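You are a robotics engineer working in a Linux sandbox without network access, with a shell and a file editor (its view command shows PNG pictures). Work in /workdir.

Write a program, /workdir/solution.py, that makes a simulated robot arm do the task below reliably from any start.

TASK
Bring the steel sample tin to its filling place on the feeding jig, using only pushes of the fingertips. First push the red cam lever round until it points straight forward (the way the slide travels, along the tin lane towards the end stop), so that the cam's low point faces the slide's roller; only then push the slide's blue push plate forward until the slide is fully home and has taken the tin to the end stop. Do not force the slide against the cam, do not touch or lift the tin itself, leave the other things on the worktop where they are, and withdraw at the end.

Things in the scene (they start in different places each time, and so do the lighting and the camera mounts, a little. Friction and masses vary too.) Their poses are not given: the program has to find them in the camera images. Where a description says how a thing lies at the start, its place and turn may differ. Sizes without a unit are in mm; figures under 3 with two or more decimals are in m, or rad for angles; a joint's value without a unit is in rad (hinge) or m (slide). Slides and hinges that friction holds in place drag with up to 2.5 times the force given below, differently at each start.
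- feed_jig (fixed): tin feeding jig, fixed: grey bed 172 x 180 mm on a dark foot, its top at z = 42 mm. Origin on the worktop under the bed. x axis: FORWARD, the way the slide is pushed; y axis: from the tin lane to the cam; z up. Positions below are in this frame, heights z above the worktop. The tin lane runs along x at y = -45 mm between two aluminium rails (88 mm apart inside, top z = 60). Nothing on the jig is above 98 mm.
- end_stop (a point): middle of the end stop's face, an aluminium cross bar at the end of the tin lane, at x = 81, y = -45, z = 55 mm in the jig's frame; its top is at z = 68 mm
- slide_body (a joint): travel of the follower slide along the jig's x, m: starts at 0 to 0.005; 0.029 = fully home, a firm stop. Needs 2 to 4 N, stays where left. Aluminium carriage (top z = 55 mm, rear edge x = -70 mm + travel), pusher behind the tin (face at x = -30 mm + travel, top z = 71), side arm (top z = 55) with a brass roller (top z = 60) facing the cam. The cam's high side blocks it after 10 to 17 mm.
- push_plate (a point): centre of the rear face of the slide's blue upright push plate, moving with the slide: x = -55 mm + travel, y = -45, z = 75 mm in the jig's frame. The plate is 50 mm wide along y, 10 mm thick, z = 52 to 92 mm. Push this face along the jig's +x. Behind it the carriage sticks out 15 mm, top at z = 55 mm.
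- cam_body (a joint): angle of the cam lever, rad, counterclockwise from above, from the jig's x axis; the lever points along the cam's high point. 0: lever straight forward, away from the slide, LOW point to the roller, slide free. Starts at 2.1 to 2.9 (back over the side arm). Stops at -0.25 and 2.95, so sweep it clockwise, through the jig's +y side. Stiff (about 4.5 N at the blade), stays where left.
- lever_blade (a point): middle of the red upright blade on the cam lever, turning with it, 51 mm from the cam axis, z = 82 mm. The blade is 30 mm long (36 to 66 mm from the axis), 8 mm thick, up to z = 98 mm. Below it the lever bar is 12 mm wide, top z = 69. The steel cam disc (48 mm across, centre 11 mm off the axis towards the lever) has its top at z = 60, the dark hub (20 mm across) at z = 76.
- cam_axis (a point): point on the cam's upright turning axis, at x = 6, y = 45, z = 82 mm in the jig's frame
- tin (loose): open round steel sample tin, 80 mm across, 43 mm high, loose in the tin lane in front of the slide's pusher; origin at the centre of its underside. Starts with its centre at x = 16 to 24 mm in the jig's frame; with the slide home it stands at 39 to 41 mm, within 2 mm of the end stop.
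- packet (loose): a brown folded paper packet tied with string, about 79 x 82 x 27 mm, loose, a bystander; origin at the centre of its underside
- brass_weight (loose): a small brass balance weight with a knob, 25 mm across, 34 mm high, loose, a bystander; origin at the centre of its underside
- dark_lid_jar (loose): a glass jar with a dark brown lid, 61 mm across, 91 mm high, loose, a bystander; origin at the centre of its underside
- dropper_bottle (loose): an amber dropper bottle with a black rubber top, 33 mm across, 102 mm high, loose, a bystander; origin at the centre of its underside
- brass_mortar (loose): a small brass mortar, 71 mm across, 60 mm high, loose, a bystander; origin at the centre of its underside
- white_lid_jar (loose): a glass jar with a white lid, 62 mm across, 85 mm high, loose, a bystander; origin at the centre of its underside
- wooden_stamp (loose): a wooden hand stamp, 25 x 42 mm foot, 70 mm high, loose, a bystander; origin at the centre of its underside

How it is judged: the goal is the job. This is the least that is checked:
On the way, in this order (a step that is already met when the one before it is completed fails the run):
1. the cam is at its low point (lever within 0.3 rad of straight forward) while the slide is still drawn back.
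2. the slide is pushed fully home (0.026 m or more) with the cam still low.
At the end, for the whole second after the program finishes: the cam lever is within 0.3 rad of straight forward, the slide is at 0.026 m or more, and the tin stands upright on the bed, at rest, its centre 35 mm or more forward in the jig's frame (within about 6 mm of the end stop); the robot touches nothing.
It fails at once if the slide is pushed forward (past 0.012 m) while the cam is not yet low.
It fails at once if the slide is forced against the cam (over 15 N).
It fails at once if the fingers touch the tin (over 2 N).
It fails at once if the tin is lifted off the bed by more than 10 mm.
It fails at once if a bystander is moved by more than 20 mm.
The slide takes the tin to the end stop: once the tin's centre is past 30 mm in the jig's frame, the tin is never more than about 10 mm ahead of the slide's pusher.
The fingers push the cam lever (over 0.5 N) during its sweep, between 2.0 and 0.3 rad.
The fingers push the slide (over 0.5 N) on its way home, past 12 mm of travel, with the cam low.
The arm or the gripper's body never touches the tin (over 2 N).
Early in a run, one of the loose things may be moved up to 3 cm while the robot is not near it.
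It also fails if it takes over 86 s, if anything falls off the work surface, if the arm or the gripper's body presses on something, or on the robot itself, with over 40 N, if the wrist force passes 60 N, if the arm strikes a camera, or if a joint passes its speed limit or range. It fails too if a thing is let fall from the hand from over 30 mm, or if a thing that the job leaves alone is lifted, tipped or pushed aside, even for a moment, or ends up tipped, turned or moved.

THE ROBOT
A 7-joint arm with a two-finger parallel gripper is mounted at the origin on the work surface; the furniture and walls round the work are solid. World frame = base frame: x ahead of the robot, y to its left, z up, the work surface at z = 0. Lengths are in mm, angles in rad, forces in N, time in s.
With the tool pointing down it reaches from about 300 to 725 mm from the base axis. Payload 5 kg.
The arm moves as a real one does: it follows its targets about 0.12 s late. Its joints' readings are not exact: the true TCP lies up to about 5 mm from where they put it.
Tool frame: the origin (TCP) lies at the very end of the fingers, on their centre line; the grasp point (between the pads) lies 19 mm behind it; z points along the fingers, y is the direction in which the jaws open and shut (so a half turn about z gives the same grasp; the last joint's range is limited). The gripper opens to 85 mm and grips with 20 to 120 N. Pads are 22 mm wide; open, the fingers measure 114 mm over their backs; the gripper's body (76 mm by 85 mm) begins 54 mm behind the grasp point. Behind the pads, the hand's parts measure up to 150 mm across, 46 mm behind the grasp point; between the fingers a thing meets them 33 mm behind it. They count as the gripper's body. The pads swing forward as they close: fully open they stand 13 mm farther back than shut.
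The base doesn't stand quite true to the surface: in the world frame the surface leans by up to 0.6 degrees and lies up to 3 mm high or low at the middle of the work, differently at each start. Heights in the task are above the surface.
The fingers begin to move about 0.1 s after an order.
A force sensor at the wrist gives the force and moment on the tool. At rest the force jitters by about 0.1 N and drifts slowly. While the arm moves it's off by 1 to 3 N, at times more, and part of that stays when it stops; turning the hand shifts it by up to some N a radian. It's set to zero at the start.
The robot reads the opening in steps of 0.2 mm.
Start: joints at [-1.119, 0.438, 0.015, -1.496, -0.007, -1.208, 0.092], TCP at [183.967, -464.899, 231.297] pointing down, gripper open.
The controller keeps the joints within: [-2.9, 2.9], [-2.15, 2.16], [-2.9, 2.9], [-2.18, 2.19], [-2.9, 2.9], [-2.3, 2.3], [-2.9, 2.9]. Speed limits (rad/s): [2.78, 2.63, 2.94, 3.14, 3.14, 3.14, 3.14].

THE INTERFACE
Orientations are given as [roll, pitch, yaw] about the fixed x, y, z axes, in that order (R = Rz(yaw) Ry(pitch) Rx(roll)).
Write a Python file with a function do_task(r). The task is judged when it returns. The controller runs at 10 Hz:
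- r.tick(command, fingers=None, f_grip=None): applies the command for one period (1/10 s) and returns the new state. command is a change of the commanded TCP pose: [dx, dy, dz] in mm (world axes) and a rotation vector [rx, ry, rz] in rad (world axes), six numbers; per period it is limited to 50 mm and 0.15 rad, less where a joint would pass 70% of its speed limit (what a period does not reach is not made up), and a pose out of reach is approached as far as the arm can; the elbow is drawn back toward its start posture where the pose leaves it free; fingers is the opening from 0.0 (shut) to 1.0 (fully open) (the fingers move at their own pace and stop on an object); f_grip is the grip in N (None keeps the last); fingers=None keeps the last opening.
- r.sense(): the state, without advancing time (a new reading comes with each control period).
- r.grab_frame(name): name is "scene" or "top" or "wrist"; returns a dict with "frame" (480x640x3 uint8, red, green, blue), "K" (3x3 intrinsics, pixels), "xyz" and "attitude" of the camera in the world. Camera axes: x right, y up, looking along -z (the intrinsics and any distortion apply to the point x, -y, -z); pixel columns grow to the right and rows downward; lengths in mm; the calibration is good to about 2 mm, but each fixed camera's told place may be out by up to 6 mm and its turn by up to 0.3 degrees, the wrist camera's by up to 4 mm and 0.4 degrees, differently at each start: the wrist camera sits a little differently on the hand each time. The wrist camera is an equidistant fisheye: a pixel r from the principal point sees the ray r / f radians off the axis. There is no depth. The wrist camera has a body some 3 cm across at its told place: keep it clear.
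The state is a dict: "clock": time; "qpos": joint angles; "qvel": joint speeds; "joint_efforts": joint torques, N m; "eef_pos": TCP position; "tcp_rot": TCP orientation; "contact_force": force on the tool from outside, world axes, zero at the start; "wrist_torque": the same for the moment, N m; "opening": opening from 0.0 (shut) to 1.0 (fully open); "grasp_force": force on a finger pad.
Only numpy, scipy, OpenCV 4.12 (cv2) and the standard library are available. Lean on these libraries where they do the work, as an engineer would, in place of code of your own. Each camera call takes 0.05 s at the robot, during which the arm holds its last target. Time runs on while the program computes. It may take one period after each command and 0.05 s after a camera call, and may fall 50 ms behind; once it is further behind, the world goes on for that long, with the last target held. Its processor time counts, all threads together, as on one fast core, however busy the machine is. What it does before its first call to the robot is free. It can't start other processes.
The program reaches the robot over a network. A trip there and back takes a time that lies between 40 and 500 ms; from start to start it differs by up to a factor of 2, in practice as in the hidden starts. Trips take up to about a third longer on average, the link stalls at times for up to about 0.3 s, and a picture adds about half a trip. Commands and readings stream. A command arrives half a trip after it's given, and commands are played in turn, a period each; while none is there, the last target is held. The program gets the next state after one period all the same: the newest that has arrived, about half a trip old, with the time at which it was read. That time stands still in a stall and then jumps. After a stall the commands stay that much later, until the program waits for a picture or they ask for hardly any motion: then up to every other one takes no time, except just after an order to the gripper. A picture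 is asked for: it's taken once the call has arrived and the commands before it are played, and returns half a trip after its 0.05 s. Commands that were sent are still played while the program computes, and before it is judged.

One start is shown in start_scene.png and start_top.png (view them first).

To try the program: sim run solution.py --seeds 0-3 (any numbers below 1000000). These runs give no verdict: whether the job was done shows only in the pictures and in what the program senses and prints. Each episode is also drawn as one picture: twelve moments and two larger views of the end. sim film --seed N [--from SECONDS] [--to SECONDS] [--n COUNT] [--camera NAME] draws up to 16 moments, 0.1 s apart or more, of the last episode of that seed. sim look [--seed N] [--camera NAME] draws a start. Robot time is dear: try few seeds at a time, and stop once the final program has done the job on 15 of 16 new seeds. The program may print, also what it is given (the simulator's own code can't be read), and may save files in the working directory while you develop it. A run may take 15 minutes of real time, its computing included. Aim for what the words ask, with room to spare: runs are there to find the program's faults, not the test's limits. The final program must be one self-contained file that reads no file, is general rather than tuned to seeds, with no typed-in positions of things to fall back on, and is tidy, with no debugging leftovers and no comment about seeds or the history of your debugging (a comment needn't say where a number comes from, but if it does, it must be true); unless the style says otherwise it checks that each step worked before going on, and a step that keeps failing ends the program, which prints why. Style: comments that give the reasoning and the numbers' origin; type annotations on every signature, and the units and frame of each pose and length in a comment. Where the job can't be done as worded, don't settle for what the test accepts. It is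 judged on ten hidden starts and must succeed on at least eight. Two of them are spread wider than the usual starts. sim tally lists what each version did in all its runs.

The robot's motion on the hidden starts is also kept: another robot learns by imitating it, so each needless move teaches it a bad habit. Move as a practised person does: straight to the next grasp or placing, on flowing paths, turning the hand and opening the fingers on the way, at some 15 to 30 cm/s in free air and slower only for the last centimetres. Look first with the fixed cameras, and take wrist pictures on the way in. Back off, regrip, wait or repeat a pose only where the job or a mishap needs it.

View /workdir/start_scene.png

View /workdir/start_top.png

```bash
cd /workdir; ls -la; sim --help; sim run --help; sim look --help; sim film --help; nproc; python3 -V
```

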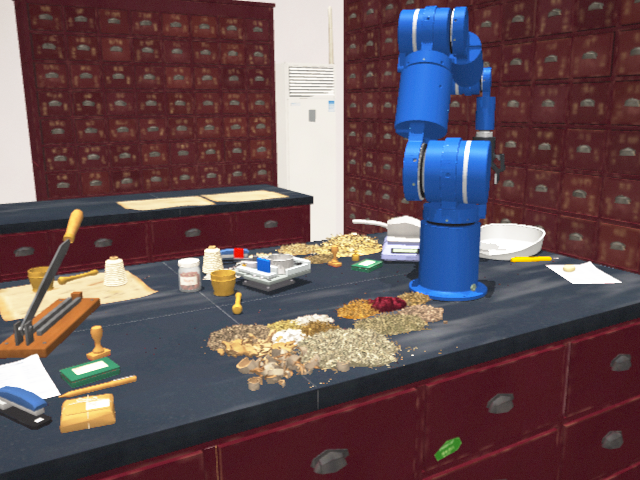

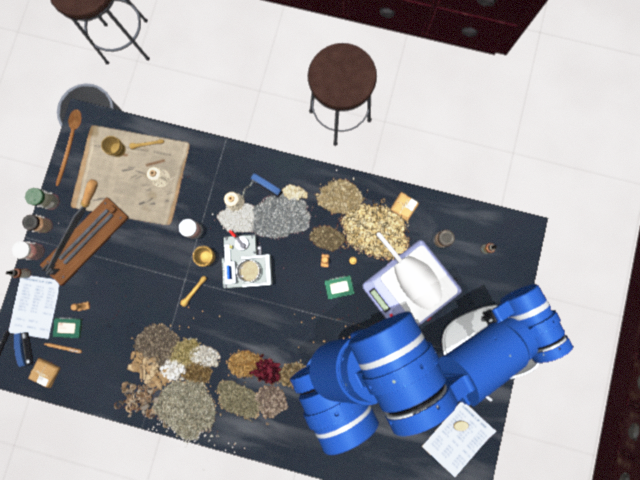

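```text
total 980
drwxr-xr-x  3 agent agent   4096 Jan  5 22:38 .
drwxr-xr-x 23 root  root    4096 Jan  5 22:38 ..
drwxr-xr-x  2 agent agent   4096 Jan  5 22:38 pics
-rw-r--r--  1 agent agent 492264 Jan  1  1970 start_scene.png
-rw-r--r--  1 agent agent 491680 Jan  1  1970 start_top.png
usage: sim [-h] {run,look,film,tally} ...

positional arguments:
  {run,look,film,tally}

options:
  -h, --help            show this help message and exit
usage: sim run [-h] [--seeds SEEDS] [--film] program

positional arguments:
  program

options:
  -h, --help     show this help message and exit
  --seeds SEEDS
  --film
usage: sim look [-h] [--seed SEED] [--camera CAMERA]

options:
  -h, --help       show this help message and exit
  --seed SEED
  --camera CAMERA
usage: sim film [-h] [--seed SEED] [--from START] [--to STOP] [--n N]
                [--camera CAMERA]

options:
  -h, --help       show this help message and exit
  --seed SEED
  --from START
  --to STOP
  --n N
  --camera CAMERA
4
Python 3.13.15
```

```bash
cd /workdir; mkdir -p data; cat > probe0.py <<'E'
import numpy as np, cv2, pickle, time
def do_task(r):
    s=r.sense(); print(s)
    d={'s':s}
    for n in ('scene','top','wrist'):
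        f=r.grab_frame(n); d[n]=f
        print(n,{k:v for k,v in f.items() if k!='frame'}, r.sense()['clock'])
    pickle.dump(d,open('data/p0_%d.pkl'%int(abs(d['top']['xyz'][0])*1000),'wb'))
E
time sim run probe0.py --seeds 0-7; ls -lat data pics; sim look --seed 1 --camera wrist
```

```text
seed 0: ran (2.05 s)
  peaks (forces smoothed over 0.04 s; joint_speed as a share of its limit): {'wrist_N': 0.04, 'joint_speed': 0.0}
  printed:
    {'clock': 0.0, 'qpos': array([-1.11869857,  0.43813192,  0.01508669, -1.49681158, -0.00671469,
           -1.20800266,  0.09170299]), 'qvel': array([-7.31505811e-04, -5.63187183e-04, -8.41445413e-04,  9.79463427e-05,
            7.10742896e-04,  1.09991549e-03,  8.17188633e-05]), 'joint_efforts': array([-2.09725755e-01, -7.04316301e+01, -3.45890123e+00,  2.60905686e+01,
           -1.12216184e+00, -1.38557174e-02,  1.55171444e-02]), 'eef_pos': array([ 183.87676741, -464.55466662,  230.77772813]), 'tcp_rot': array([-3.14158601e+00,  1.30802715e-03, -1.19388534e+00]), 'contact_force': array([0., 0., 0.]), 'wrist_torque': array([-0.00209853, -0.00135741, -0.00315653]), 'grasp_force': 0.0, 'opening': 0.9996604215456675}
    scene {'K': array([[598.48087282,   0.        , 323.00116433],
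           [  0.        , 598.48087282, 240.27403041],
           [  0.        ,   0.        ,   1.        ]]), 'xyz': array([-911.36585344, 1371.93296442,  489.39300227]), 'attitude': array([ 1.35547646,  0.03029053, -2.36908944])} 0.1833
    top {'K': array([[428.73232602,   0.        , 324.60920318],
           [  0.        , 428.73232602, 241.23722665],
           [  0.        ,   0.        ,   1.        ]]), 'xyz': array([ 346.02412689,   33.23800894, 1552.1246018 ]), 'attitude': array([ 0.08686425,  0.00401339, -1.56812248])} 0.4333
    wrist {'K': array([[420.97787577,   0.        , 315.81090329],
           [  0.        , 420.97787577, 240.75554093],
           [  0.        ,   0.        ,   1.        ]]), 'xyz': array([ 226.81588852, -524.09280444,  374.2434183 ]), 'attitude': array([-2.84068309e-01,  4.32512569e-04, -2.76470796e+00])} 0.6833
seed 1: ran (2.47 s)
  peaks (forces smoothed over 0.04 s; joint_speed as a share of its limit): {'wrist_N': 0.04, 'joint_speed': 0.0}
  printed:
    {'clock': 0.0, 'qpos': array([-1.11870576,  0.4381349 ,  0.01507911, -1.49681277, -0.00671633,
           -1.20799734,  0.09169937]), 'qvel': array([-7.45423619e-04,  9.13728143e-06,  9.86657539e-04,  5.54876000e-04,
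            3.67960454e-04,  1.06100221e-03,  3.34122463e-04]), 'joint_efforts': array([ 3.44911031e-01, -7.05676290e+01, -3.24754017e+00,  1.89140536e+01,
           -1.07623441e+00, -1.58429132e-02,  1.52555104e-02]), 'eef_pos': array([ 183.86965036, -464.55797592,  230.77639279]), 'tcp_rot': array([-3.14159058e+00,  1.30651203e-03, -1.19389519e+00]), 'contact_force': array([0., 0., 0.]), 'wrist_torque': array([ 0.00311489, -0.00712673,  0.00210852]), 'grasp_force': 0.0, 'opening': 0.9996604215456675}
    scene {'K': array([[598.48087282,   0.        , 323.00116433],
           [  0.        , 598.48087282, 240.27403041],
           [  0.        ,   0.        ,   1.        ]]), 'xyz': array([-891.24849754, 1393.28616203,  491.99344114]), 'attitude': array([ 1.35304394e+00, -1.12279878e-03, -2.34717317e+00])} 0.2833
    top {'K': array([[428.73232602,   0.        , 324.60920318],
           [  0.        , 428.73232602, 241.23722665],
           [  0.        ,   0.        ,   1.        ]]), 'xyz': array([ 358.32678161,   32.03256266, 1545.66259975]), 'attitude': array([ 0.05690655, -0.00492094, -1.59004171])} 0.6583
    wrist {'K': array([[420.97787577,   0.        , 315.81090329],
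           [  0.        , 420.97787577, 240.75554093],
           [  0.        ,   0.        ,   1.        ]]), 'xyz': array([ 226.80478344, -524.09695153,  374.24074685]), 'attitude': array([-2.84068136e-01,  4.28455856e-04, -2.76472080e+00])} 1.0583
seed 2: ran (2.36 s)
  peaks (forces smoothed over 0.04 s; joint_speed as a share of its limit): {'wrist_N': 0.03, 'joint_speed': 0.0}
  printed:
    {'clock': 0.0, 'qpos': array([-1.11869219,  0.4381334 ,  0.0150863 , -1.49681189, -0.0067157 ,
           -1.20799619,  0.0917004 ]), 'qvel': array([ 5.12866526e-04,  2.82840096e-04,  5.35841061e-04, -5.97556336e-04,
            2.95115816e-04,  2.96530725e-05,  2.21609099e-04]), 'joint_efforts': array([-3.39159043e-01, -7.03987651e+01, -3.52271285e+00,  2.60951766e+01,
           -1.12452193e+00, -1.43661203e-02, -2.70875257e-03]), 'eef_pos': array([ 183.88016115, -464.5555092 ,  230.77696607]), 'tcp_rot': array([-3.14158666e+00,  1.30327605e-03, -1.19387635e+00]), 'contact_force': array([0., 0., 0.]), 'wrist_torque': array([ 0.00078448,  0.00409266, -0.00222902]), 'grasp_force': 0.0, 'opening': 0.9996604215456675}
    scene {'K': array([[598.48087282,   0.        , 323.00116433],
           [  0.        , 598.48087282, 240.27403041],
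           [  0.        ,   0.        ,   1.        ]]), 'xyz': array([-916.97823851, 1370.93204974,  493.89073451]), 'attitude': array([ 1.35159875,  0.00406513, -2.35293921])} 0.2417
    top {'K': array([[428.73232602,   0.        , 324.60920318],
           [  0.        , 428.73232602, 241.23722665],
           [  0.        ,   0.        ,   1.        ]]), 'xyz': array([ 329.03470556,   12.74539483, 1572.8685758 ]), 'attitude': array([ 0.08614759,  0.01222547, -1.60015668])} 0.5917
    wrist {'K': array([[420.97787577,   0.        , 315.81090329],
           [  0.        , 420.97787577, 240.75554093],
           [  0.        ,   0.        ,   1.        ]]), 'xyz': array([ 226.81130423, -524.09929394,  374.23773523]), 'attitude': array([-2.84068422e-01,  4.33511824e-04, -2.76470520e+00])} 0.9583
seed 3: ran (2.08 s)
  peaks (forces smoothed over 0.04 s; joint_speed as a share of its limit): {'wrist_N': 0.03, 'joint_speed': 0.0}
  printed:
    {'clock': 0.0, 'qpos': array([-1.1186908 ,  0.43813801,  0.01508877, -1.49680963, -0.00671004,
           -1.20799686,  0.09170113]), 'qvel': array([ 1.33628108e-04,  3.98223071e-04, -3.88086229e-04,  1.18034561e-05,
            1.49802063e-04, -1.01430940e-03,  1.43914397e-05]), 'joint_efforts': array([-5.01309673e-01, -5.23013557e+01, -3.68760062e+00,  2.59751948e+01,
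           -1.13801550e+00, -2.79884822e-02,  1.87937550e-02]), 'eef_pos': array([ 183.88385245, -464.5543744 ,  230.77492533]), 'tcp_rot': array([-3.14158055e+00,  1.30684925e-03, -1.19387548e+00]), 'contact_force': array([0., 0., 0.]), 'wrist_torque': array([-0.0020731 , -0.00288198, -0.00440705]), 'grasp_force': 0.0, 'opening': 0.9996604215456675}
    scene {'K': array([[598.48087282,   0.        , 323.00116433],
           [  0.        , 598.48087282, 240.27403041],
           [  0.        ,   0.        ,   1.        ]]), 'xyz': array([-911.37668368, 1384.61464906,  479.74414979]), 'attitude': array([ 1.36999385, -0.01435682, -2.34413841])} 0.1917
    top {'K': array([[428.73232602,   0.        , 324.60920318],
           [  0.        , 428.73232602, 241.23722665],
           [  0.        ,   0.        ,   1.        ]]), 'xyz': array([ 331.49771946,   18.72409989, 1565.04867507]), 'attitude': array([ 0.08176311,  0.00575538, -1.58324957])} 0.4583
    wrist {'K': array([[420.97787577,   0.        , 315.81090329],
           [  0.        , 420.97787577, 240.75554093],
           [  0.        ,   0.        ,   1.        ]]), 'xyz': array([ 226.82009467, -524.09349075,  374.23983353]), 'attitude': array([-2.84069089e-01,  4.36377204e-04, -2.76469841e+00])} 0.7167
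seed 4: ran (2.18 s)
  peaks (forces smoothed over 0.04 s; joint_speed as a share of its limit): {'wrist_N': 0.02, 'joint_speed': 0.0}
  printed:
    {'clock': 0.0, 'qpos': array([-1.11870483,  0.43813655,  0.01508107, -1.49680906, -0.00671556,
           -1.20799774,  0.091697  ]), 'qvel': array([-2.34950827e-04, -4.77409142e-04, -4.59816407e-04,  6.13106345e-05,
            2.60378654e-04,  1.08261390e-05, -2.37474227e-05]), 'joint_efforts': array([ 2.99227736e-01, -7.07725131e+01, -3.32177524e+00,  2.60349465e+01,
           -1.09893590e+00, -3.10509606e-03, -6.78921812e-03]), 'eef_pos': array([ 183.87193954, -464.55879104,  230.77659463]), 'tcp_rot': array([-3.14158886e+00,  1.30497932e-03, -1.19389040e+00]), 'contact_force': array([0., 0., 0.]), 'wrist_torque': array([ 0.00818573, -0.00587933,  0.00879053]), 'grasp_force': 0.0, 'opening': 0.9996604215456675}
    scene {'K': array([[598.48087282,   0.        , 323.00116433],
           [  0.        , 598.48087282, 240.27403041],
           [  0.        ,   0.        ,   1.        ]]), 'xyz': array([-897.08266705, 1397.7180263 ,  511.851259  ]), 'attitude': array([ 1.34636425, -0.01310649, -2.35339188])} 0.2083
    top {'K': array([[428.73232602,   0.        , 324.60920318],
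           [  0.        , 428.73232602, 241.23722665],
           [  0.        ,   0.        ,   1.        ]]), 'xyz': array([ 356.78395306,   32.11474971, 1545.0969675 ]), 'attitude': array([ 0.08303207, -0.00679628, -1.60364757])} 0.5167
    wrist {'K': array([[420.97787577,   0.        , 315.81090329],
           [  0.        , 420.97787577, 240.75554093],
           [  0.        ,   0.        ,   1.        ]]), 'xyz': array([ 226.80539654, -524.09570134,  374.23994491]), 'attitude': array([-2.84068473e-01,  4.29181247e-04, -2.76471885e+00])} 0.8083
seed 5: ran (2.25 s)
  peaks (forces smoothed over 0.04 s; joint_speed as a share of its limit): {'wrist_N': 0.03, 'joint_speed': 0.0}
  printed:
    {'clock': 0.0, 'qpos': array([-1.11869392,  0.43812974,  0.0150845 , -1.49681566, -0.00671286,
           -1.20800194,  0.09169633]), 'qvel': array([-0.00037787, -0.0008634 ,  0.0002281 , -0.00017593,  0.00033489,
           -0.0009823 , -0.00040016]), 'joint_efforts': array([-3.19426266e-01, -5.17506118e+01, -3.46632369e+00,  2.61050173e+01,
           -1.13384372e+00, -8.18009552e-03,  2.24359402e-02]), 'eef_pos': array([ 183.87770857, -464.55240113,  230.77753829]), 'tcp_rot': array([-3.14158535e+00,  1.30928593e-03, -1.19387663e+00]), 'contact_force': array([0., 0., 0.]), 'wrist_torque': array([-0.00069179,  0.0018517 ,  0.00296829]), 'grasp_force': 0.0, 'opening': 0.9996604215456675}
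    scene {'K': array([[598.48087282,   0.        , 323.00116433],
           [  0.        , 598.48087282, 240.27403041],
           [  0.        ,   0.        ,   1.        ]]), 'xyz': array([-904.45789817, 1398.12298698,  491.44518108]), 'attitude': array([ 1.37037394,  0.017897  , -2.34699712])} 0.225
    top {'K': array([[428.73232602,   0.        , 324.60920318],
           [  0.        , 428.73232602, 241.23722665],
           [  0.        ,   0.        ,   1.        ]]), 'xyz': array([ 322.43357312,   16.07716155, 1570.62624731]), 'attitude': array([ 0.09383929,  0.00688471, -1.59063887])} 0.5333
    wrist {'K': array([[420.97787577,   0.        , 315.81090329],
           [  0.        , 420.97787577, 240.75554093],
           [  0.        ,   0.        ,   1.        ]]), 'xyz': array([ 226.8132356 , -524.0982629 ,  374.24010731]), 'attitude': array([-2.84068062e-01,  4.33203887e-04, -2.76470557e+00])} 0.8583
seed 6: ran (2.02 s)
  peaks (forces smoothed over 0.04 s; joint_speed as a share of its limit): {'wrist_N': 0.05, 'joint_speed': 0.0}
  printed:
    {'clock': 0.0, 'qpos': array([-1.11870549,  0.43813166,  0.01508007, -1.49681256, -0.00671847,
           -1.20799644,  0.09169957]), 'qvel': array([ 1.19320330e-04, -3.28593004e-04, -2.82705448e-04,  2.28060631e-04,
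            3.60744913e-04,  2.09860576e-04,  2.00676215e-05]), 'joint_efforts': array([ 2.29389672e-01, -7.04447147e+01, -3.28938377e+00,  2.60874307e+01,
           -1.11213655e+00, -7.71265995e-03,  3.55376825e-03]), 'eef_pos': array([ 183.86996753, -464.55886469,  230.77813804]), 'tcp_rot': array([-3.14159182e+00,  1.30201394e-03, -1.19389349e+00]), 'contact_force': array([0., 0., 0.]), 'wrist_torque': array([0.00360126, 0.00131054, 0.00167029]), 'grasp_force': 0.0, 'opening': 0.9996604215456675}
    scene {'K': array([[598.48087282,   0.        , 323.00116433],
           [  0.        , 598.48087282, 240.27403041],
           [  0.        ,   0.        ,   1.        ]]), 'xyz': array([-890.06853977, 1401.61708087,  518.77076307]), 'attitude': array([ 1.35567181,  0.01844927, -2.35974775])} 0.175
    top {'K': array([[428.73232602,   0.        , 324.60920318],
           [  0.        , 428.73232602, 241.23722665],
           [  0.        ,   0.        ,   1.        ]]), 'xyz': array([ 341.13985286,    8.11631   , 1575.6755743 ]), 'attitude': array([ 0.07518679,  0.00381229, -1.5469649 ])} 0.4167
    wrist {'K': array([[420.97787577,   0.        , 315.81090329],
           [  0.        , 420.97787577, 240.75554093],
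           [  0.        ,   0.        ,   1.        ]]), 'xyz': array([ 226.80687436, -524.09561014,  374.24143804]), 'attitude': array([-2.84068053e-01,  4.29153513e-04, -2.76471749e+00])} 0.6583
seed 7: ran (2.08 s)
  peaks (forces smoothed over 0.04 s; joint_speed as a share of its limit): {'wrist_N': 0.03, 'joint_speed': 0.0}
  printed:
    {'clock': 0.0, 'qpos': array([-1.11869304,  0.43813366,  0.01508653, -1.49681564, -0.00671237,
           -1.20800066,  0.09169969]), 'qvel': array([-2.22167409e-05,  1.23832196e-04,  7.16888640e-04, -2.14119535e-04,
            3.29396857e-04, -2.15648422e-04, -3.12482205e-04]), 'joint_efforts': array([-4.73494614e-01, -5.18994810e+01, -3.60396639e+00,  2.61103642e+01,
           -1.14307544e+00, -3.16020800e-02,  1.67561980e-02]), 'eef_pos': array([ 183.87930868, -464.5520109 ,  230.77544726]), 'tcp_rot': array([-3.14158422e+00,  1.31200666e-03, -1.19387745e+00]), 'contact_force': array([0., 0., 0.]), 'wrist_torque': array([-0.00439596,  0.00294391,  0.00797524]), 'grasp_force': 0.0, 'opening': 0.9996604215456675}
    scene {'K': array([[598.48087282,   0.        , 323.00116433],
           [  0.        , 598.48087282, 240.27403041],
           [  0.        ,   0.        ,   1.        ]]), 'xyz': array([-927.62650776, 1377.41147798,  481.81863145]), 'attitude': array([ 1.37442493,  0.02184617, -2.35124378])} 0.1917
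    top {'K': array([[428.73232602,   0.        , 324.60920318],
           [  0.        , 428.73232602, 241.23722665],
           [  0.        ,   0.        ,   1.        ]]), 'xyz': array([ 339.62586497,   27.5900058 , 1542.50825973]), 'attitude': array([ 0.07656458, -0.01485099, -1.58664451])} 0.4417
    wrist {'K': array([[420.97787577,   0.        , 315.81090329],
           [  0.        , 420.97787577, 240.75554093],
           [  0.        ,   0.        ,   1.        ]]), 'xyz': array([ 226.81242909, -524.08979392,  374.23876096]), 'attitude': array([-2.84068549e-01,  4.34809595e-04, -2.76470098e+00])} 0.7167
8 run
data:
total 21640
-rw-r--r-- 1 agent agent 2766439 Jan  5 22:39 p0_339625.pkl
drwxr-xr-x 2 agent agent    4096 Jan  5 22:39 .
-rw-r--r-- 1 agent agent 2766439 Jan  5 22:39 p0_322433.pkl
-rw-r--r-- 1 agent agent 2766439 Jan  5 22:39 p0_356783.pkl
-rw-r--r-- 1 agent agent 2766439 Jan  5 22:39 p0_341139.pkl
-rw-r--r-- 1 agent agent 2766439 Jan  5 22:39 p0_358326.pkl
-rw-r--r-- 1 agent agent 2766439 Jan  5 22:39 p0_346024.pkl
-rw-r--r-- 1 agent agent 2766439 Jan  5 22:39 p0_329034.pkl
-rw-r--r-- 1 agent agent 2766439 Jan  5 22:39 p0_331497.pkl
drwxr-xr-x 4 agent agent    4096 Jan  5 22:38 ..

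pics:
total 8
drwxr-xr-x 4 agent agent 4096 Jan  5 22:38 ..
drwxr-xr-x 2 agent agent 4096 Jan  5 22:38 .
picture: /workdir/pics/look_1.png

real	0m33.002s
user	0m0.040s
sys	0m0.016s
```

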